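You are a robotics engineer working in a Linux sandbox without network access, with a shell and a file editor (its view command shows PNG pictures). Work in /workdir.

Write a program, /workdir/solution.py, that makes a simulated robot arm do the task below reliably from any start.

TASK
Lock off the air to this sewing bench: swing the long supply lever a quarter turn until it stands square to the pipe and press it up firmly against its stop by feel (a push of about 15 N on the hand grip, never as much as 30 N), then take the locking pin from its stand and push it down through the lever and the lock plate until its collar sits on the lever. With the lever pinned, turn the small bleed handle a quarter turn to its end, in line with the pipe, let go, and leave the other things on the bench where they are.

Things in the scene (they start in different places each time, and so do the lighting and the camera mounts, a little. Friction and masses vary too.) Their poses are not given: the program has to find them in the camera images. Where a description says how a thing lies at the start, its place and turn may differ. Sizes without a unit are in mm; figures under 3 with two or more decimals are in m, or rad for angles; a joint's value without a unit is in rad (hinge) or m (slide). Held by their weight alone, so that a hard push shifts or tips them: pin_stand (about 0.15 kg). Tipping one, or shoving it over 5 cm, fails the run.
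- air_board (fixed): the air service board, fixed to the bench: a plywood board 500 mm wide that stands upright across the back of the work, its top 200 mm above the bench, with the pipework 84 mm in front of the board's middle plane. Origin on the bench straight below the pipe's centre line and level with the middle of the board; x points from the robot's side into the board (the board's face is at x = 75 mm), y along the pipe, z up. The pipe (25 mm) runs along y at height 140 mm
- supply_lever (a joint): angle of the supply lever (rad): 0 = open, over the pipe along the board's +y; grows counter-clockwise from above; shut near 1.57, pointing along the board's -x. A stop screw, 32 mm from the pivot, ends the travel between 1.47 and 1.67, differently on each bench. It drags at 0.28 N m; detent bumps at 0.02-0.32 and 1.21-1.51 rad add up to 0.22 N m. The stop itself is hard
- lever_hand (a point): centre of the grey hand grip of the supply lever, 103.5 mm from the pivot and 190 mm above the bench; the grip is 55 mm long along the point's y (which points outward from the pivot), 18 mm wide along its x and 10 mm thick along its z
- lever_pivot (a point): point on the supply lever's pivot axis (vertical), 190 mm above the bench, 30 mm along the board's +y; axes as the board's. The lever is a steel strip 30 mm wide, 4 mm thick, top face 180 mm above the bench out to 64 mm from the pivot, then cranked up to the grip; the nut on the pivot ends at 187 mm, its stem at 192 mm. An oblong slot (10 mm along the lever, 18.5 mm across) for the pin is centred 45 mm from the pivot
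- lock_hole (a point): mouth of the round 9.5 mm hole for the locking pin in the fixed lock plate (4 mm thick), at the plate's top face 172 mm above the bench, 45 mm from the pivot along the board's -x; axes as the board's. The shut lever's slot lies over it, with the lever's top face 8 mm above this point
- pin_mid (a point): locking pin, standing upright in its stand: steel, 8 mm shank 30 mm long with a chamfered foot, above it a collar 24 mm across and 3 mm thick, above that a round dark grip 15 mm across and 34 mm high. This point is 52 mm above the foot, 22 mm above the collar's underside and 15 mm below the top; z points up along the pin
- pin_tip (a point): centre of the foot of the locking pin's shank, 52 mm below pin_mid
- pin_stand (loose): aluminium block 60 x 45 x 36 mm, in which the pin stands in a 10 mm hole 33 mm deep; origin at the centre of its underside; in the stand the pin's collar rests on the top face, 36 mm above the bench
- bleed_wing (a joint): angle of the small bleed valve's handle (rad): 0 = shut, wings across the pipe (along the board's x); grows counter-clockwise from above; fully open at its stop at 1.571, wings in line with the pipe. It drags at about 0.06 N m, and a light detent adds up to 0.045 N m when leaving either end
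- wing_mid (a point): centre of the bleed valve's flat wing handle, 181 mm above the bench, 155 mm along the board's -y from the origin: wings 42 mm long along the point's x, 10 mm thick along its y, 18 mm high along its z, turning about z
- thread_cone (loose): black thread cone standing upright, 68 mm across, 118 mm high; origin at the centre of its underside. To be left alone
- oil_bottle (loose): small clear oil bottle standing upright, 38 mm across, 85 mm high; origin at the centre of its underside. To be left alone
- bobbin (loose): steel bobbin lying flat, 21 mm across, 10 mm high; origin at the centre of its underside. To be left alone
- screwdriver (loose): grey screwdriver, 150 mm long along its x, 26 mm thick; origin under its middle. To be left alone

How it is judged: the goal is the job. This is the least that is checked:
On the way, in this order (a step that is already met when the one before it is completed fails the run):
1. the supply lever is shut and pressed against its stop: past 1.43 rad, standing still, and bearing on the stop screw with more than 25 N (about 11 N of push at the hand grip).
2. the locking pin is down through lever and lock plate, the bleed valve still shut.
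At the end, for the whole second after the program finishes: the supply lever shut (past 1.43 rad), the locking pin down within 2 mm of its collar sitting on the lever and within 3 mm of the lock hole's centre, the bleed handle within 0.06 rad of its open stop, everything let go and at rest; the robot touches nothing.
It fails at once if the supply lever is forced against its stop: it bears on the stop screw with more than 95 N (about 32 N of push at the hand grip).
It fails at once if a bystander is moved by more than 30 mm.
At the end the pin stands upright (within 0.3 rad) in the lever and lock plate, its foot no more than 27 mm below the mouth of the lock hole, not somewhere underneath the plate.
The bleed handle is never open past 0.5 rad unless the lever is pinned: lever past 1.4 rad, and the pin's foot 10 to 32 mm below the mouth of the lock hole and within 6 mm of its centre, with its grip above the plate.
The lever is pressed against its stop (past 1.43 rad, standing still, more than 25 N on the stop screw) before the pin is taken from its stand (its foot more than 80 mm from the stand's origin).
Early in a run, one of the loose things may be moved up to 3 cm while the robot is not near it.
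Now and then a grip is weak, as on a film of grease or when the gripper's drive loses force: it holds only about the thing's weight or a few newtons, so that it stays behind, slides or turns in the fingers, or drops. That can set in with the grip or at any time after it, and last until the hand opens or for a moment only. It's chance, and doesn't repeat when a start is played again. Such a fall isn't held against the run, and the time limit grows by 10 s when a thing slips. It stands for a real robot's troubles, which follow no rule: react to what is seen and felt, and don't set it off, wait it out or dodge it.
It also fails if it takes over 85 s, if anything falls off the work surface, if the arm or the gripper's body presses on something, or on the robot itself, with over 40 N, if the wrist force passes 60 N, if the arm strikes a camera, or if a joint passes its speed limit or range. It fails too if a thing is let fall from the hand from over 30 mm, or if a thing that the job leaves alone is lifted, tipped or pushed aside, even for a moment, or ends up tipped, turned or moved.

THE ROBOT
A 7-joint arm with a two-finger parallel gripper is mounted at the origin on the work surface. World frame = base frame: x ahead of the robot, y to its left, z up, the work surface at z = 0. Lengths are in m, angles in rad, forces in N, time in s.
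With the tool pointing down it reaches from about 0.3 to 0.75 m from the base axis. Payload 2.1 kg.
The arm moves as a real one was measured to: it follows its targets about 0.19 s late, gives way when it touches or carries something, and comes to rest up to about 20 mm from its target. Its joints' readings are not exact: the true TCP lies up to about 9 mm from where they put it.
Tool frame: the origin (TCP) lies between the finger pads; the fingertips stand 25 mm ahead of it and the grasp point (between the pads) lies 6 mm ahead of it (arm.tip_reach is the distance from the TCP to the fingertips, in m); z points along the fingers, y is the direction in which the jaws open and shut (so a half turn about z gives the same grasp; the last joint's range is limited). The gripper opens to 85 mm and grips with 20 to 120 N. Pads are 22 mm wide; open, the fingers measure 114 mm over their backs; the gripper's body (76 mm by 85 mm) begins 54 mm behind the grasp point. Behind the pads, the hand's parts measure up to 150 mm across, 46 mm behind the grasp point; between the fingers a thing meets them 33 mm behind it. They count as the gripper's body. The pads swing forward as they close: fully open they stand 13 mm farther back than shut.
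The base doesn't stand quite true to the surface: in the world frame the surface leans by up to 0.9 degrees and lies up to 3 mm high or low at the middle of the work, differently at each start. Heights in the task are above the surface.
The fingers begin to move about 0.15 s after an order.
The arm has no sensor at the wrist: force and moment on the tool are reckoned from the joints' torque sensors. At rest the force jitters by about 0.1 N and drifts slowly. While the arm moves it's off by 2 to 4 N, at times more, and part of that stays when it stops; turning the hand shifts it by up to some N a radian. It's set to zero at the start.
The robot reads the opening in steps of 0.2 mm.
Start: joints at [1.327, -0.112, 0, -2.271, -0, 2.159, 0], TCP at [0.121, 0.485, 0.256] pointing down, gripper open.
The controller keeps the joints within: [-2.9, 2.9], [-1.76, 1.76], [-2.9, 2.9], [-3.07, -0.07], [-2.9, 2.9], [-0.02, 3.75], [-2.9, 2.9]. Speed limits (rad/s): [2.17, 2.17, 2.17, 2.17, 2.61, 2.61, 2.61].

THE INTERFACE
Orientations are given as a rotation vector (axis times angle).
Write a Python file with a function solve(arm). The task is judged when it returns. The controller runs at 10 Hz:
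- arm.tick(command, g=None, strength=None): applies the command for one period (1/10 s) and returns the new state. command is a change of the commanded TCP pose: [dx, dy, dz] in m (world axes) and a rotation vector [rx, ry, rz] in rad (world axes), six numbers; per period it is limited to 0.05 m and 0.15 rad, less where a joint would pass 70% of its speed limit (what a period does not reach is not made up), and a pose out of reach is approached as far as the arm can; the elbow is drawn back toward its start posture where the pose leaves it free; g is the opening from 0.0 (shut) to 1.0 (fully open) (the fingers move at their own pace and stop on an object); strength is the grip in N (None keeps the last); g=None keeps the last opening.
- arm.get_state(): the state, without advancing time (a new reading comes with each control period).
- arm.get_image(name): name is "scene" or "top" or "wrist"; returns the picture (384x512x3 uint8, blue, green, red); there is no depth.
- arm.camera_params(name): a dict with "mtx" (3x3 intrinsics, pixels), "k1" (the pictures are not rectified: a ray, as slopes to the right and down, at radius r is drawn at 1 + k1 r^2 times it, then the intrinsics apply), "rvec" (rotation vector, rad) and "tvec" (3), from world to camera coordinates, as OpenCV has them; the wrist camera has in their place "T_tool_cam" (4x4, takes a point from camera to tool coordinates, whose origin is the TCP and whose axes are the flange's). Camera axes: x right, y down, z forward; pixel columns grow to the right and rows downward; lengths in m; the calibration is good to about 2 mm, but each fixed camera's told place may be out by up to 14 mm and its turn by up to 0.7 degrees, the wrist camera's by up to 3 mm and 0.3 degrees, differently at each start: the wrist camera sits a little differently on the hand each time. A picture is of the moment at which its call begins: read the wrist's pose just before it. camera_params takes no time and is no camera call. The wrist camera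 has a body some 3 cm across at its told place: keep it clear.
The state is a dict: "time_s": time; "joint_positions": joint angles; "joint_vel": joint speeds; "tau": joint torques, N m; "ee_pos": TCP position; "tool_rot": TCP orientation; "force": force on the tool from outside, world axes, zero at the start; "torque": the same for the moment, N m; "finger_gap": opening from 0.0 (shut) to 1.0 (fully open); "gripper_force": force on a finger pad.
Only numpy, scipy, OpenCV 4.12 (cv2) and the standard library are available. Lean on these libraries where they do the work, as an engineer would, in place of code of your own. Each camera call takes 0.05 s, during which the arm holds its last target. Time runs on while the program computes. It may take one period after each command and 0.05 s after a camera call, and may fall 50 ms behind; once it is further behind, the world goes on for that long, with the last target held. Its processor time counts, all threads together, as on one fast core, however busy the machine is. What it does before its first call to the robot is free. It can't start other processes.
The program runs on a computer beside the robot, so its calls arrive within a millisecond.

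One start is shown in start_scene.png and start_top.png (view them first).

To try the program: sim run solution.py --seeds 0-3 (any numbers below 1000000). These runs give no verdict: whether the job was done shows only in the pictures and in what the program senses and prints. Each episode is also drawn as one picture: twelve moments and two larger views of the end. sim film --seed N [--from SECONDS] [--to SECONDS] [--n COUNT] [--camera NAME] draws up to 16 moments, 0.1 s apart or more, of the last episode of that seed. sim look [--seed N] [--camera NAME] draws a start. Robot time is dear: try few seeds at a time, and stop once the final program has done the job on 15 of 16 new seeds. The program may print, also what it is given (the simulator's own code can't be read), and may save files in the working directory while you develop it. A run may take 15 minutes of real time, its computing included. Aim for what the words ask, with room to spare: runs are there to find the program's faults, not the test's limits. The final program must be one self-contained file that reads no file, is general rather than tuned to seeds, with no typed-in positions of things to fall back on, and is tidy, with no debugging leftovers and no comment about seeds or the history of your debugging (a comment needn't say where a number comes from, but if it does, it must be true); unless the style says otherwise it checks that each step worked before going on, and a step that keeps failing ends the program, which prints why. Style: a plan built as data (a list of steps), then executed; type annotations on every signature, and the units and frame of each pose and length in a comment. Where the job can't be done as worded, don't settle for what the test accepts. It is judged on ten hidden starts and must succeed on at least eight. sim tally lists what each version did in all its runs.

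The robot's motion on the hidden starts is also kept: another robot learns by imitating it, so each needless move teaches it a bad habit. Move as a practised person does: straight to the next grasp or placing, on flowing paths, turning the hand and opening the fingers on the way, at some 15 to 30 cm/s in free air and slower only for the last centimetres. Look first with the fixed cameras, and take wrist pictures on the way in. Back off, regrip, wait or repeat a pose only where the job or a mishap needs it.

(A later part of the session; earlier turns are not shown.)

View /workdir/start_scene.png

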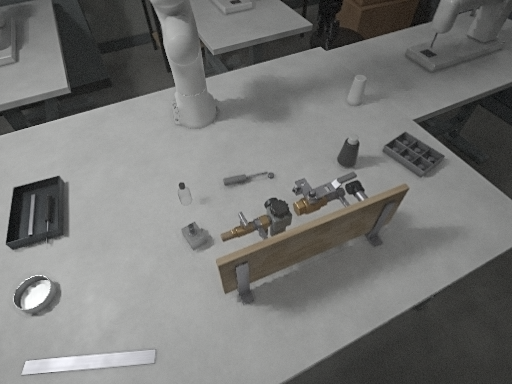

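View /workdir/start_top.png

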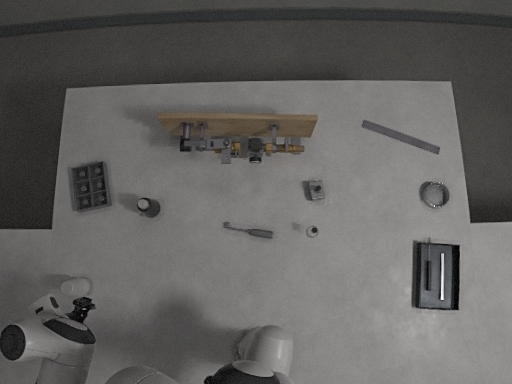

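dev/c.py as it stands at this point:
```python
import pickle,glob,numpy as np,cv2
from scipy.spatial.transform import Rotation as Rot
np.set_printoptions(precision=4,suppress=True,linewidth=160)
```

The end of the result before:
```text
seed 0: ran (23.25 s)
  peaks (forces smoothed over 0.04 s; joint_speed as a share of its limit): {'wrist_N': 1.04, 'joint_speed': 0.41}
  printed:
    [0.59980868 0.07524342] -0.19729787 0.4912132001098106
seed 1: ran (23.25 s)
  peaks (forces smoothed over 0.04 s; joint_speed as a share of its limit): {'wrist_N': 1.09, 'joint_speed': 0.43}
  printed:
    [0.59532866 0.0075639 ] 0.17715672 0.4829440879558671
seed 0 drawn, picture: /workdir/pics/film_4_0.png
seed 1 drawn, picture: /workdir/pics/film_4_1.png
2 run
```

```bash
cd /workdir/dev; cat > t2.py <<'E'
from c import *
for k,f in enumerate(sorted(glob.glob('../data/p1_*'))):
    d=pickle.load(open(f,'rb')); print(f,d['board'],len(d['im']))
    ims=[i[1] for i in d['im']][3:]
    ims+= [ims[0]*0]*(-len(ims)%4)
    cv2.imwrite(f'/tmp/m{k}.png',np.vstack([np.hstack(ims[r:r+4]) for r in range(0,len(ims),4)]))
    if k==0:
      for p,y,s in d['t']:
        R=Rot.from_rotvec(s['tool_rot']);e=(R*(Rot.from_rotvec([0,0,y])*Rot.from_rotvec([np.pi,0,0])).inv()).as_rotvec()
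        print('%.2f'%s['time_s'],(p*1e3).round(1),((s['ee_pos']-p)*1e3).round(1),'%.2f'%y,e.round(3),s['force'].round(1),'%.2f'%s['finger_gap'])
E
python3 t2.py
```

View /tmp/m0.png

View /tmp/m1.png

```text
../data/p1_1799219802.435.pkl (array([0.5953, 0.0076]), np.float32(0.17715672)) 18
0.25 [121.8 484.2 253.8] [-1.1  0.9 -0.1] 1.32 [-0.005  0.001  0.007] [-0.2  0.  -0.1] 1.00
0.35 [125.1 481.7 254.1] [-4.5  3.4 -0.5] 1.30 [-0.005  0.001  0.027] [-0.   0.2  0.1] 0.93
0.45 [130.6 477.6 254.7] [-9.2  7.3 -1. ] 1.27 [-0.005  0.002  0.058] [-0.5  1.1  0.6] 0.78
0.55 [137.9 472.1 255.5] [-13.3  12.   -1.8] 1.22 [-0.005  0.002  0.087] [-0.6  0.2 -0.2] 0.60
0.70 [147.  465.2 256.4] [-12.8  15.5  -3.6] 1.17 [-0.006  0.004  0.097] [-1.  -0.4 -1.1] 0.50
0.80 [157.8 457.1 257.5] [-16.4  20.5  -5.5] 1.10 [-0.008  0.005  0.125] [-1.   0.4 -0.4] 0.50
0.90 [170.  447.8 258.8] [-19.9  24.9  -7. ] 1.03 [-0.008  0.007  0.147] [-0.8  1.4  0.6] 0.50
1.00 [183.7 437.5 260.2] [-22.4  28.3  -7.9] 0.95 [-0.007  0.008  0.165] [-2.  -0.   0.4] 0.50
1.15 [198.6 426.3 261.7] [-18.1  26.7  -7.2] 0.86 [-0.003  0.01   0.152] [-1.2 -0.  -1.3] 0.50
1.25 [214.5 414.2 263.3] [-22.9  30.5  -7.2] 0.76 [0.001 0.011 0.181] [-2.  -0.2  0.6] 0.50
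1.35 [231.5 401.4 265.1] [-26.9  33.8  -7.5] 0.66 [0.004 0.01  0.201] [-3.2  0.1 -0.4] 0.50
1.45 [249.3 388.  266.9] [-28.6  35.9  -7.8] 0.55 [0.006 0.007 0.215] [-2.8  0.4 -0.3] 0.50
1.60 [267.7 374.1 268.8] [-20.8  30.7  -7.2] 0.44 [0.009 0.005 0.187] [-2.6 -0.9  0. ] 0.50
1.70 [286.7 359.7 270.8] [-25.6  33.8  -7.5] 0.32 [0.01  0.005 0.217] [-4.4 -0.5 -0.3] 0.50
1.80 [306.1 345.1 272.8] [-29.4  36.3  -7.8] 0.21 [0.01  0.003 0.233] [-5.3  0.6 -0.5] 0.50
1.90 [325.8 330.2 274.8] [-31.1  36.8  -8.3] 0.09 [0.011 0.001 0.241] [-4.2 -0.2 -0.2] 0.50
2.05 [345.7 315.2 276.8] [-23.5  27.7  -9.1] -0.03 [0.012 0.    0.203] [-4.2 -0.7 -0.6] 0.50
2.15 [365.5 300.2 278.9] [-29.4  29.4 -10.7] -0.15 [ 0.014 -0.     0.229] [-6.1  1.7 -0.8] 0.50
2.25 [385.2 285.4 280.9] [-34.3  30.5 -10.9] -0.27 [ 0.015 -0.003  0.241] [-6.1  3.  -0.6] 0.50
2.35 [404.6 270.7 282.9] [-37.1  29.7  -9.1] -0.39 [ 0.018 -0.006  0.243] [-6.5  1.8 -0.7] 0.50
2.50 [423.6 256.4 284.9] [-29.8  20.4  -5.2] -0.50 [ 0.022 -0.011  0.199] [-7.6  1.6 -0.6] 0.50
2.60 [442.1 242.4 286.8] [-33.9  22.1  -4.9] -0.62 [ 0.021 -0.013  0.22 ] [-8.3  2.8 -0.6] 0.50
2.70 [459.8 229.  288.6] [-36.4  23.6  -4.9] -0.72 [ 0.019 -0.016  0.225] [-9.   4.  -0.2] 0.50
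2.80 [476.8 216.2 290.3] [-36.3  23.   -5. ] -0.83 [ 0.015 -0.018  0.222] [-8.2  4.1 -0.2] 0.50
2.95 [492.8 204.2 292. ] [-26.8  14.4  -4.5] -0.92 [ 0.007 -0.021  0.177] [-8.6  3.3  0.8] 0.50
3.05 [507.6 192.9 293.5] [-28.4  15.   -5.3] -1.01 [ 0.001 -0.021  0.19 ] [-8.1  4.4 -0.2] 0.50
3.15 [521.3 182.6 294.9] [-29.   15.5  -5.4] -1.10 [-0.002 -0.022  0.187] [-8.4  5.6 -0.4] 0.50
3.25 [533.6 173.4 296.2] [-27.9  14.5  -5. ] -1.17 [-0.004 -0.022  0.176] [-7.3  5.8 -0.6] 0.50
3.40 [544.3 165.3 297.3] [-19.7   7.8  -4.3] -1.23 [-0.005 -0.021  0.133] [-8.2  5.3  0.6] 0.50
3.50 [553.4 158.4 298.2] [-19.5   7.8  -4.8] -1.29 [-0.006 -0.02   0.132] [-7.5  7.1 -1.7] 0.50
3.60 [560.8 152.8 299. ] [-18.1   7.4  -4.9] -1.33 [-0.007 -0.019  0.12 ] [-7.6  6.2 -0.5] 0.50
3.70 [566.2 148.8 299.5] [-15.2   5.5  -4.6] -1.37 [-0.008 -0.019  0.102] [-8.   7.2 -1.3] 0.50
3.85 [569.5 146.2 299.9] [-8.2  0.2 -4.2] -1.39 [-0.009 -0.018  0.066] [-7.2  6.9  0.4] 0.50
3.95 [570.7 145.4 300. ] [-5.1 -2.  -4.3] -1.39 [-0.01  -0.017  0.05 ] [-7.9  7.5  0.1] 0.50
4.05 [570.7 145.4 300. ] [-2.2 -4.  -4.3] -1.39 [-0.01  -0.017  0.035] [-8.   7.8 -0.3] 0.50
4.15 [570.7 145.4 300. ] [-0.6 -4.6 -4.3] -1.39 [-0.011 -0.016  0.027] [-7.6  7.8 -0.4] 0.50
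4.25 [570.7 145.4 300. ] [-0.2 -4.2 -4.3] -1.39 [-0.011 -0.016  0.025] [-8.   7.5 -0.5] 0.50
4.35 [570.7 145.4 300. ] [-0.2 -3.5 -4.2] -1.39 [-0.01  -0.016  0.024] [-9.1  8.3 -0.6] 0.50
4.45 [570.7 145.4 300. ] [-0.2 -3.1 -4.1] -1.39 [-0.009 -0.015  0.023] [-8.8  7.2 -1. ] 0.50
4.55 [570.7 145.4 300. ] [-0.2 -3.  -4.1] -1.39 [-0.008 -0.015  0.023] [-8.5  7.3 -1. ] 0.50
4.65 [570.7 145.4 300. ] [-0.2 -2.9 -4.2] -1.39 [-0.007 -0.015  0.023] [-8.7  6.9 -0.6] 0.50
4.75 [570.7 145.4 300. ] [-0.2 -2.8 -4.2] -1.39 [-0.007 -0.015  0.022] [-8.5  7.5 -0.5] 0.50
4.90 [570.7 145.2 297.9] [-0.2 -2.5 -2.1] -1.39 [-0.006 -0.014  0.022] [-8.3  7.3  0.3] 0.50
5.00 [570.8 144.6 292.2] [-0.3 -2.   3.3] -1.39 [-0.005 -0.014  0.022] [-8.5  6.7  0.3] 0.50
5.10 [570.9 143.8 284.2] [-0.5 -1.4 10. ] -1.39 [-0.006 -0.012  0.022] [-7.3  8.1  1.1] 0.50
5.20 [571.1 142.9 275. ] [-0.7 -1.1 15.7] -1.39 [-0.008 -0.006  0.021] [-7.1  8.2  1.1] 0.50
5.30 [571.3 142.  265.8] [-1.4 -1.2 18.7] -1.39 [-0.011  0.004  0.019] [-8.2  7.6  1.4] 0.50
5.40 [571.4 141.2 257.8] [-1.6 -1.6 18.4] -1.39 [-0.014  0.011  0.018] [-7.1  7.   1.9] 0.50
5.50 [571.5 140.7 252.1] [-1.1 -1.9 14.6] -1.39 [-0.016  0.014  0.016] [-7.5  7.2  0.1] 0.50
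5.60 [571.5 140.5 250. ] [-0.8 -2.5  8. ] -1.39 [-0.017  0.016  0.015] [-9.3  8.5 -0.3] 0.50
5.70 [571.5 140.5 250. ] [-0.7 -3.   1.8] -1.39 [-0.018  0.018  0.014] [-7.8  7.   0.3] 0.50
5.80 [571.5 140.5 250. ] [-0.7 -3.2 -1. ] -1.39 [-0.018  0.02   0.014] [-7.2  6.7  0.2] 0.50
5.90 [571.5 140.5 250. ] [-0.7 -3.1 -1.2] -1.39 [-0.018  0.02   0.014] [-7.7  7.5  0.5] 0.50
6.00 [571.5 140.5 250. ] [-0.6 -2.9 -1.3] -1.39 [-0.017  0.02   0.014] [-8.6  7.3  0.5] 0.50
6.10 [571.5 140.5 250. ] [-0.6 -2.8 -1.3] -1.39 [-0.016  0.02   0.015] [-8.   7.6  0.6] 0.50
6.20 [571.5 140.5 250. ] [-0.6 -2.7 -1.4] -1.39 [-0.015  0.02   0.015] [-8.6  7.7  0.5] 0.50
6.30 [571.5 140.5 250. ] [-0.7 -2.6 -1.4] -1.39 [-0.015  0.02   0.015] [-8.8  7.8  0.2] 0.50
6.40 [571.5 140.5 250. ] [-0.7 -2.5 -1.4] -1.39 [-0.014  0.02   0.015] [-9.1  7.7  0.5] 0.50
6.55 [570.3 139.5 250.2] [ 0.5 -1.5 -1.7] -1.38 [-0.013  0.02  -0.001] [-8.   7.8  0.3] 0.50
6.65 [566.9 137.  250.7] [ 3.9  1.2 -2.3] -1.34 [-0.013  0.02  -0.043] [-7.8  8.   0.6] 0.50
6.75 [561.7 133.1 251.6] [ 8.8  5.2 -3.4] -1.27 [-0.013  0.021 -0.097] [-7.6  7.4  0.5] 0.50
6.85 [555.3 128.3 252.6] [14.   8.9 -5.4] -1.19 [-0.013  0.023 -0.138] [-7.3  8.5 -0. ] 0.50
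6.95 [547.9 122.9 253.8] [18.4 11.2 -7.4] -1.10 [-0.013  0.025 -0.169] [-7.7  8.   1.1] 0.50
7.05 [540.2 117.1 255. ] [21.4 12.2 -8.4] -1.00 [-0.011  0.027 -0.188] [-6.3  6.5 -0.6] 0.50
7.15 [532.4 111.3 256.2] [22.8 12.3 -8.3] -0.90 [-0.009  0.029 -0.197] [-7.   6.8 -0.5] 0.50
7.25 [525.1 105.8 257.4] [22.8 11.9 -7.4] -0.81 [-0.006  0.03  -0.196] [-8.8  6.  -0.3] 0.50
7.35 [518.6 101.  258.4] [21.4 10.9 -6.3] -0.73 [-0.004  0.03  -0.184] [-7.9  4.1 -0.1] 0.50
7.45 [513.4  97.1 259.3] [18.9  9.4 -5.1] -0.67 [-0.002  0.03  -0.161] [-8.4  5.3  0.5] 0.50
7.55 [510.   94.6 259.8] [15.3  7.3 -4.1] -0.62 [-0.001  0.029 -0.127] [-8.   3.7  0. ] 0.50
7.65 [508.8  93.7 260. ] [10.7  4.8 -3.1] -0.61 [ 0.001  0.029 -0.084] [-7.9  3.   0.2] 0.50
7.75 [508.8  93.7 260. ] [ 6.5  2.5 -2.3] -0.61 [ 0.002  0.028 -0.046] [-7.2  3.   1.1] 0.50
7.85 [508.8  93.7 260. ] [ 4.2  1.7 -1.9] -0.61 [ 0.003  0.027 -0.029] [-7.9  3.9  0.2] 0.50
7.95 [508.8  93.7 260. ] [ 3.2  1.9 -1.9] -0.61 [ 0.003  0.026 -0.022] [-7.1  2.5  0.6] 0.50
8.05 [508.8  93.7 260. ] [ 2.9  2.3 -2.2] -0.61 [ 0.003  0.026 -0.019] [-7.5  3.1  0.8] 0.50
8.15 [508.8  93.7 260. ] [ 2.7  2.6 -2.4] -0.61 [ 0.002  0.026 -0.018] [-7.2  3.8  1.2] 0.50
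8.25 [508.8  93.7 260. ] [ 2.7  2.6 -2.5] -0.61 [ 0.002  0.026 -0.018] [-7.3  3.8  1.1] 0.50
8.35 [508.8  93.7 260. ] [ 2.7  2.5 -2.5] -0.61 [ 0.002  0.026 -0.017] [-7.4  3.2  1.1] 0.50
8.45 [508.8  93.7 260. ] [ 2.7  2.4 -2.5] -0.61 [ 0.002  0.026 -0.017] [-7.5  3.6  0.8] 0.50
8.60 [508.5  92.2 259.8] [ 3.1  3.8 -2.3] -0.59 [ 0.002  0.026 -0.033] [-7.7  3.7  1.2] 0.50
8.70 [507.5  88.2 259.3] [ 4.   7.5 -1.8] -0.55 [ 0.001  0.026 -0.068] [-8.   3.3  0.8] 0.50
8.80 [506.1  82.1 258.4] [ 5.4 12.  -1.5] -0.49 [ 0.001  0.026 -0.108] [-8.   4.   0.7] 0.50
8.90 [504.3  74.4 257.4] [ 6.7 16.  -1.4] -0.40 [ 0.     0.027 -0.143] [-8.1  3.1  0.5] 0.50
9.00 [502.3  65.8 256.2] [ 7.8 18.9 -1.4] -0.31 [-0.     0.027 -0.17 ] [-7.6  3.2  0.3] 0.50
9.10 [500.2  56.6 255. ] [ 8.6 20.5 -1.3] -0.22 [-0.     0.027 -0.187] [-8.1  2.4  0.3] 0.50
9.20 [498.1  47.4 253.8] [ 9.  20.5 -1.2] -0.12 [ 0.     0.028 -0.196] [-6.9  2.7  0.5] 0.50
9.30 [496.1  38.7 252.6] [ 9.1 19.4 -1.1] -0.03 [ 0.001  0.028 -0.194] [-6.6  2.3 -0.2] 0.50
9.40 [494.3  31.1 251.6] [ 8.7 17.4 -1.1] 0.05 [ 0.002  0.028 -0.182] [-7.1  2.  -0.5] 0.50
9.50 [492.9  25.  250.7] [ 7.9 14.7 -1.2] 0.12 [ 0.003  0.028 -0.159] [-6.2  0.8  1.1] 0.50
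9.60 [491.9  20.9 250.2] [ 6.8 11.4 -1.6] 0.16 [ 0.004  0.027 -0.126] [-5.7  0.9  0. ] 0.50
9.70 [491.6  19.5 250. ] [ 5.5  7.3 -2.1] 0.18 [ 0.006  0.027 -0.082] [-5.8  1.1  0.4] 0.50
9.80 [491.6  19.5 250. ] [ 4.2  4.  -2.5] 0.18 [ 0.007  0.027 -0.046] [-6.8 -0.2  0.2] 0.50
9.90 [491.6  19.5 250. ] [ 3.5  2.7 -2.6] 0.18 [ 0.007  0.027 -0.029] [-6.5  0.8 -0.7] 0.50
10.00 [491.6  19.5 250. ] [ 3.2  2.6 -2.7] 0.18 [ 0.007  0.027 -0.022] [-5.9  0.2 -1. ] 0.50
10.10 [491.6  19.5 250. ] [ 3.2  2.5 -2.7] 0.18 [ 0.007  0.026 -0.019] [-5.5  0.1 -0.4] 0.50
10.20 [491.6  19.5 250. ] [ 3.2  2.3 -2.7] 0.18 [ 0.007  0.026 -0.018] [-4.7  0.1 -0.2] 0.50
10.30 [491.6  19.5 250. ] [ 3.2  2.1 -2.7] 0.18 [ 0.007  0.026 -0.018] [-5.  -0.  -0.5] 0.50
10.40 [491.6  19.5 250. ] [ 3.2  2.  -2.7] 0.18 [ 0.007  0.026 -0.018] [-5.  -0.  -0.1] 0.50
10.50 [491.6  19.5 250. ] [ 3.2  2.  -2.7] 0.18 [ 0.006  0.026 -0.018] [-4.8  0.3  0.3] 0.50
10.65 [493.9  19.9 250.4] [ 0.9  1.5 -3.1] 0.18 [ 0.006  0.026 -0.017] [-4.8  0.4 -0. ] 0.50
10.75 [500.1  21.  251.6] [-5.1  0.4 -4.1] 0.18 [ 0.006  0.025 -0.017] [-4.7 -0.1 -0.2] 0.43
10.85 [508.7  22.5 253.2] [-13.2  -0.8  -5.5] 0.18 [ 0.005  0.023 -0.017] [-4.6  0.7 -0.1] 0.26
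10.95 [518.7  24.3 255. ] [-21.6  -1.8  -6. ] 0.18 [ 0.005  0.019 -0.015] [-6.4  0.3 -0.9] 0.18
11.05 [528.6  26.1 256.8] [-26.5  -2.4  -4.4] 0.18 [ 0.005  0.011 -0.013] [-6.   0.3 -0. ] 0.18
11.15 [537.3  27.6 258.4] [-26.7  -2.6  -2.4] 0.18 [ 0.004  0.001 -0.011] [-5.5 -0.7  0.4] 0.18
11.25 [543.4  28.7 259.6] [-22.7  -2.4  -1.2] 0.18 [ 0.002 -0.007 -0.009] [-5.8  0.3 -0.6] 0.18
11.35 [545.7  29.2 260. ] [-15.4  -1.6  -1. ] 0.18 [-0.    -0.012 -0.007] [-4.9  0.3 -0.9] 0.18
11.45 [545.7  29.2 260. ] [-7.9 -0.8 -1.8] 0.18 [-0.002 -0.014 -0.006] [-5.  -0.1  0.4] 0.18
11.55 [545.7  29.2 260. ] [-3.4 -0.4 -3.1] 0.18 [-0.003 -0.014 -0.006] [-5.2  0.8  0. ] 0.18
11.65 [545.7  29.2 260. ] [-1.5 -0.4 -4.1] 0.18 [-0.004 -0.013 -0.006] [-5.5 -0.2 -0.5] 0.18
11.75 [545.7  29.2 260. ] [-1.  -0.5 -4.2] 0.18 [-0.004 -0.013 -0.006] [-5.8  0.2 -1. ] 0.18
11.85 [545.7  29.2 260. ] [-0.7 -0.6 -4. ] 0.18 [-0.004 -0.014 -0.006] [-6.3 -0.9 -0.3] 0.18
11.95 [545.7  29.2 260. ] [-0.6 -0.6 -3.8] 0.18 [-0.004 -0.014 -0.007] [-5.9 -0.8 -0.6] 0.18
12.05 [545.7  29.2 260. ] [-0.6 -0.6 -3.8] 0.18 [-0.004 -0.014 -0.006] [-5.9 -0.9 -0.5] 0.18
12.15 [545.7  29.2 260. ] [-0.6 -0.6 -3.8] 0.18 [-0.004 -0.014 -0.006] [-5.8 -0.9 -0.5] 0.18
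12.30 [546.7  29.2 260. ] [-1.6 -0.6 -3.7] 0.18 [-0.004 -0.014 -0.006] [-5.8 -0.7 -0.4] 0.18
12.40 [547.7  29.2 260. ] [-2.4 -0.6 -3.6] 0.18 [-0.004 -0.014 -0.006] [-5.9 -0.9 -0.5] 0.18
12.50 [548.7  29.2 260. ] [-3.  -0.6 -3.2] 0.18 [-0.004 -0.015 -0.007] [-6.2 -0.   0.6] 0.18
12.60 [549.7  29.2 260. ] [-3.3 -0.6 -2.8] 0.18 [-0.004 -0.016 -0.007] [-6.4  0.5  0.9] 0.18
12.70 [550.7  29.2 260. ] [-3.4 -0.6 -2.6] 0.18 [-0.004 -0.017 -0.007] [-6.5  0.9  0.9] 0.18
12.80 [551.7  29.2 260. ] [-3.4 -0.6 -2.7] 0.18 [-0.004 -0.018 -0.007] [-6.8  0.5 -0.1] 0.18
12.90 [552.7  29.2 260. ] [-3.3 -0.7 -2.8] 0.18 [-0.004 -0.018 -0.007] [-5.4  0.7 -0.4] 0.18
13.00 [553.7  29.2 260. ] [-3.3 -0.7 -2.9] 0.18 [-0.004 -0.018 -0.007] [-5.6 -0.8  0.1] 0.18
13.10 [554.7  29.2 260. ] [-3.2 -0.7 -3. ] 0.18 [-0.004 -0.018 -0.007] [-6.1  0.2 -0. ] 0.18
13.20 [555.7  29.2 260. ] [-3.2 -0.7 -3. ] 0.18 [-0.005 -0.018 -0.007] [-6.9 -0.1  0.4] 0.18
13.30 [556.7  29.2 260. ] [-3.2 -0.7 -3. ] 0.18 [-0.005 -0.018 -0.007] [-5.9  0.8  0.3] 0.18
13.40 [557.7  29.2 260. ] [-3.2 -0.7 -3. ] 0.18 [-0.005 -0.018 -0.007] [-5.6 -0.3  0.7] 0.18
13.50 [556.7  29.2 260. ] [-1.2 -0.7 -3. ] 0.18 [-0.005 -0.018 -0.008] [-5.5  1.   1.1] 0.18
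13.60 [555.7  29.2 260. ] [ 0.4 -0.7 -3.1] 0.18 [-0.005 -0.018 -0.008] [-5.3  0.4  0.2] 0.18
13.70 [554.7  29.2 260. ] [ 1.3 -0.7 -3.3] 0.18 [-0.005 -0.017 -0.008] [-5.5  0.5 -0.2] 0.18
13.80 [553.7  29.2 260. ] [ 2.2 -0.7 -3.3] 0.18 [-0.005 -0.017 -0.007] [-5.1  0.7 -0.6] 0.18
13.90 [552.7  29.2 260. ] [ 3.  -0.6 -3.4] 0.18 [-0.005 -0.016 -0.007] [-5.7  1.1 -0.9] 0.18
14.00 [551.7  29.2 260. ] [ 3.9 -0.5 -3.4] 0.18 [-0.005 -0.016 -0.007] [-5.5  0.9 -0.6] 0.18
14.10 [550.7  29.2 260. ] [ 4.8 -0.5 -3.4] 0.18 [-0.005 -0.015 -0.007] [-5.8  1.  -0.5] 0.18
14.20 [549.7  29.2 260. ] [ 5.6 -0.5 -3.5] 0.18 [-0.005 -0.015 -0.007] [-5.2  1.1 -0.4] 0.18
14.30 [548.7  29.2 260. ] [ 6.5 -0.4 -3.5] 0.18 [-0.005 -0.014 -0.007] [-5.7  0.8 -0.5] 0.18
14.40 [547.7  29.2 260. ] [ 7.4 -0.4 -3.6] 0.18 [-0.005 -0.014 -0.007] [-6.1  0.7 -0.3] 0.18
14.50 [546.7  29.2 260. ] [ 8.2 -0.3 -3.6] 0.18 [-0.005 -0.013 -0.007] [-6.2  0.9 -0.7] 0.18
14.60 [545.7  29.2 260. ] [ 9.1 -0.3 -3.7] 0.18 [-0.005 -0.013 -0.007] [-5.7  1.  -0.7] 0.18
14.70 [545.7  30.2 260. ] [ 9.  -1.2 -3.7] 0.18 [-0.005 -0.012 -0.007] [-5.6  1.  -0.4] 0.18
14.80 [545.7  31.2 260. ] [ 8.9 -2.  -3.8] 0.18 [-0.005 -0.012 -0.006] [-5.7  0.6 -0.2] 0.18
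14.90 [545.7  32.2 260. ] [ 8.8 -2.3 -3.8] 0.18 [-0.005 -0.012 -0.005] [-6.1  1.3 -0.3] 0.18
15.00 [545.7  33.2 260. ] [ 8.8 -2.3 -3.8] 0.18 [-0.005 -0.012 -0.003] [-5.5 -0.6 -0.2] 0.18
15.10 [545.7  34.2 260. ] [ 8.7 -2.3 -3.8] 0.18 [-0.005 -0.012 -0.001] [-6.1 -1.4  0.5] 0.18
15.20 [545.7  35.2 260. ] [ 8.7 -2.3 -3.8] 0.18 [-0.005 -0.012  0.   ] [-5.4 -0.5 -0.3] 0.18
15.30 [545.7  36.2 260. ] [ 8.6 -2.5 -3.8] 0.18 [-0.004 -0.012  0.002] [-5.9  0.1 -0.9] 0.18
15.40 [545.7  37.2 260. ] [ 8.6 -2.6 -3.8] 0.18 [-0.004 -0.012  0.003] [-5.4 -0.  -0.5] 0.18
15.50 [545.7  38.2 260. ] [ 8.5 -2.8 -3.8] 0.18 [-0.004 -0.012  0.005] [-4.8 -0.8 -0.4] 0.18
15.60 [545.7  39.2 260. ] [ 8.5 -2.9 -3.8] 0.18 [-0.004 -0.012  0.006] [-5.9 -0.8 -0.7] 0.18
15.70 [545.7  40.2 260. ] [ 8.4 -3.1 -3.8] 0.18 [-0.004 -0.012  0.008] [-6.3 -0.6 -0.4] 0.18
15.80 [545.7  41.2 260. ] [ 8.3 -3.3 -3.8] 0.18 [-0.004 -0.012  0.009] [-6.1  0.1 -0.7] 0.18
15.90 [545.7  40.2 260. ] [ 8.3 -1.4 -3.8] 0.18 [-0.004 -0.012  0.011] [-6.8  0.2 -1.2] 0.18
16.00 [545.7  39.2 260. ] [ 8.3 -0.  -3.8] 0.18 [-0.004 -0.012  0.012] [-6.9 -0.1 -0.4] 0.18
16.10 [545.7  38.2 260. ] [ 8.3  0.9 -3.8] 0.18 [-0.004 -0.012  0.011] [-6.8 -0.4  0. ] 0.18
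16.20 [545.7  37.2 260. ] [ 8.3  1.5 -3.8] 0.18 [-0.004 -0.012  0.011] [-7.  -0.3  0. ] 0.18
16.30 [545.7  36.2 260. ] [ 8.3  1.8 -3.8] 0.18 [-0.004 -0.012  0.01 ] [-6.4  0.6 -0.1] 0.18
16.40 [545.7  35.2 260. ] [ 8.4  1.9 -3.8] 0.18 [-0.004 -0.012  0.008] [-6.3 -0.5 -0.1] 0.18
16.50 [545.7  34.2 260. ] [ 8.5  1.9 -3.8] 0.18 [-0.004 -0.012  0.006] [-5.9  0.2 -0.3] 0.18
16.60 [545.7  33.2 260. ] [ 8.5  2.  -3.8] 0.18 [-0.004 -0.012  0.005] [-5.9  0.8  0.4] 0.18
16.70 [545.7  32.2 260. ] [ 8.6  2.2 -3.8] 0.18 [-0.004 -0.012  0.003] [-6.6  0.2  0.6] 0.18
16.80 [545.7  31.2 260. ] [ 8.6  2.3 -3.8] 0.18 [-0.004 -0.012  0.001] [-6.2 -0.1  0.4] 0.18
16.90 [545.7  30.2 260. ] [ 8.7  2.5 -3.8] 0.18 [-0.004 -0.012 -0.   ] [-5.7  0.6 -0.2] 0.18
17.00 [545.7  29.2 260. ] [ 8.7  2.6 -3.8] 0.18 [-0.004 -0.012 -0.002] [-6.3  0.3 -0. ] 0.18
17.10 [545.7  29.2 261. ] [ 8.8  1.8 -4.8] 0.18 [-0.004 -0.012 -0.003] [-5.9  0.7 -0.1] 0.18
17.20 [545.7  29.2 262. ] [ 8.7  1.1 -5.8] 0.18 [-0.004 -0.011 -0.004] [-5.9  1.5  0.2] 0.18
17.30 [545.7  29.2 263. ] [ 8.6  0.8 -6.8] 0.18 [-0.004 -0.011 -0.005] [-6.   1.   0.3] 0.18
17.40 [545.7  29.2 264. ] [ 8.5  0.8 -7.9] 0.18 [-0.004 -0.01  -0.005] [-5.6  0.9 -0. ] 0.18
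17.50 [545.7  29.2 265. ] [ 8.3  0.8 -8.7] 0.18 [-0.004 -0.01  -0.005] [-5.4  0.7 -0.2] 0.18
17.60 [545.7  29.2 266. ] [ 8.   0.8 -9.1] 0.18 [-0.004 -0.01  -0.005] [-5.2  1.1  0.2] 0.18
17.70 [545.7  29.2 267. ] [ 7.7  0.8 -9.2] 0.18 [-0.004 -0.01  -0.005] [-5.8  1.2 -1. ] 0.18
17.80 [545.7  29.2 268. ] [ 7.4  0.8 -9.3] 0.18 [-0.004 -0.01  -0.005] [-5.9  1.6  0.7] 0.18
17.90 [545.7  29.2 269. ] [ 7.1  0.7 -9.3] 0.18 [-0.004 -0.01  -0.005] [-5.3  0.9  0.1] 0.18
18.00 [545.7  29.2 270. ] [ 6.7  0.7 -9.3] 0.18 [-0.004 -0.01  -0.005] [-6.1  0.6 -0.1] 0.18
18.10 [545.7  29.2 271. ] [ 6.4  0.6 -9.5] 0.18 [-0.004 -0.01  -0.005] [-5.4  0.3 -0.4] 0.18
18.20 [545.7  29.2 272. ] [ 6.1  0.6 -9.7] 0.18 [-0.004 -0.011 -0.005] [-5.1 -0.7  0.3] 0.18
18.30 [545.7  29.2 271. ] [ 5.8  0.5 -7.9] 0.18 [-0.004 -0.011 -0.005] [-4.9 -0.6 -0. ] 0.18
18.40 [545.7  29.2 270. ] [ 5.7  0.5 -6.3] 0.18 [-0.004 -0.011 -0.005] [-5.7 -0.3  0.4] 0.18
18.50 [545.7  29.2 269. ] [ 5.7  0.5 -5.3] 0.18 [-0.004 -0.011 -0.005] [-6.1 -0.2  0.3] 0.18
18.60 [545.7  29.2 268. ] [ 5.7  0.4 -4.3] 0.18 [-0.004 -0.011 -0.005] [-5.9 -0.2  0. ] 0.18
18.70 [545.7  29.2 267. ] [ 5.7  0.4 -3.3] 0.18 [-0.004 -0.011 -0.005] [-5.7 -0.1  0.1] 0.18
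18.80 [545.7  29.2 266. ] [ 5.7  0.4 -2.3] 0.18 [-0.004 -0.011 -0.005] [-5.6 -0.4 -0.2] 0.18
18.90 [545.7  29.2 265. ] [ 5.7  0.3 -1.3] 0.18 [-0.004 -0.011 -0.006] [-5.6 -0.6  0.2] 0.18
19.00 [545.7  29.2 264. ] [ 5.8  0.3 -0.3] 0.18 [-0.004 -0.011 -0.006] [-5.5 -0.8  0. ] 0.18
19.10 [545.7  29.2 263. ] [5.7 0.3 0.7] 0.18 [-0.004 -0.011 -0.006] [-5.5 -0.8  0. ] 0.18
19.20 [545.7  29.2 262. ] [5.5 0.2 1.4] 0.18 [-0.004 -0.01  -0.006] [-5.5 -0.6  0.5] 0.18
19.30 [545.7  29.2 261. ] [5.  0.2 1.8] 0.18 [-0.004 -0.009 -0.006] [-4.9 -0.2 -0.5] 0.18
19.40 [545.7  29.2 260. ] [4.4 0.1 2.1] 0.18 [-0.004 -0.008 -0.006] [-4.2 -0.5 -0.5] 0.18
19.55 [546.7  26.9 260. ] [2.6 2.2 1. ] 0.18 [-0.004 -0.005 -0.006] [-5.1 -0.4 -0.3] 0.18
19.65 [549.5  20.7 260. ] [-0.3  8.   0.7] 0.18 [-0.004 -0.005 -0.007] [-5.9  0.4  0.3] 0.25
19.75 [553.7  11.  260. ] [-4.5 15.4  0.4] 0.18 [-0.004 -0.004 -0.009] [-6.1  0.  -0.5] 0.42
19.85 [559.2  -1.4 260. ] [-9.9 22.4 -0.4] 0.18 [-0.004 -0.003 -0.01 ] [-5.1  0.4 -0.8] 0.50
20.00 [565.7 -16.  260. ] [-14.   22.2  -1.3] 0.18 [-0.005 -0.002 -0.011] [-5.4  0.9 -0.9] 0.50
20.10 [572.8 -32.1 260. ] [-17.6  27.4  -1.3] 0.18 [-0.006 -0.004 -0.011] [-5.8  1.9 -0.7] 0.50
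20.20 [580.4 -49.2 260. ] [-19.5  31.2  -1. ] 0.18 [-0.007 -0.007 -0.01 ] [-6.6  1.6  0.3] 0.50
20.30 [588.  -66.6 260. ] [-20.1  32.6  -0.7] 0.18 [-0.009 -0.012 -0.01 ] [-6.   1.  -1.1] 0.50
20.45 [595.6 -83.7 260. ] [-16.1  23.6  -1.2] 0.18 [-0.013 -0.018 -0.011] [-5.3 -0.6 -0.2] 0.50
20.55 [602.7 -99.9 260. ] [-17.2  25.9  -2.1] 0.18 [-0.015 -0.017 -0.011] [-5.6  0.3 -0.4] 0.50
20.65 [ 609.2 -114.5  260. ] [-17.4  26.9  -2.3] 0.18 [-0.015 -0.017 -0.01 ] [-5.   0.3  0.5] 0.50
20.75 [ 614.6 -126.9  260. ] [-16.4  24.8  -2. ] 0.18 [-0.016 -0.016 -0.01 ] [-6.2 -0.1  0.1] 0.50
20.90 [ 618.9 -136.5  260. ] [-11.9  14.   -2.1] 0.18 [-0.016 -0.015 -0.012] [-5.3 -0.4 -0.4] 0.50
21.00 [ 621.7 -142.8  260. ] [-10.3  11.1  -2.8] 0.18 [-0.016 -0.014 -0.012] [-5.2  0.4 -0.6] 0.50
21.10 [ 622.6 -145.   260. ] [-7.4  6.5 -3.2] 0.18 [-0.016 -0.013 -0.012] [-5.3 -0.2 -0.7] 0.50
21.20 [ 622.6 -145.   260. ] [-4.3  1.4 -3.5] 0.18 [-0.016 -0.013 -0.012] [-4.5  0.4 -0.9] 0.50
21.30 [ 622.6 -145.   260. ] [-2.5 -1.3 -3.8] 0.18 [-0.017 -0.012 -0.012] [-5.7  1.3  0.2] 0.50
21.40 [ 622.6 -145.   260. ] [-1.5 -1.9 -3.9] 0.18 [-0.017 -0.012 -0.012] [-6.   0.4  0.4] 0.50
21.50 [ 622.6 -145.   260. ] [-1.2 -1.9 -3.8] 0.18 [-0.017 -0.011 -0.012] [-6.4  0.8  0.7] 0.50
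21.60 [ 622.6 -145.   260. ] [-1.1 -1.7 -3.6] 0.18 [-0.017 -0.012 -0.012] [-5.5  0.5  0.6] 0.50
21.70 [ 622.6 -145.   260. ] [-1.  -1.4 -3.4] 0.18 [-0.017 -0.012 -0.012] [-6.4  0.2  0.4] 0.50
21.80 [ 622.6 -145.   260. ] [-0.9 -1.1 -3.5] 0.18 [-0.016 -0.012 -0.011] [-5.5  0.6  0.4] 0.50
21.90 [ 622.6 -145.   260. ] [-0.9 -1.  -3.5] 0.18 [-0.015 -0.012 -0.011] [-5.9  0.7  0.6] 0.50
../data/p1_1799219803.105.pkl (array([0.5998, 0.0752]), np.float32(-0.19729787)) 18
```

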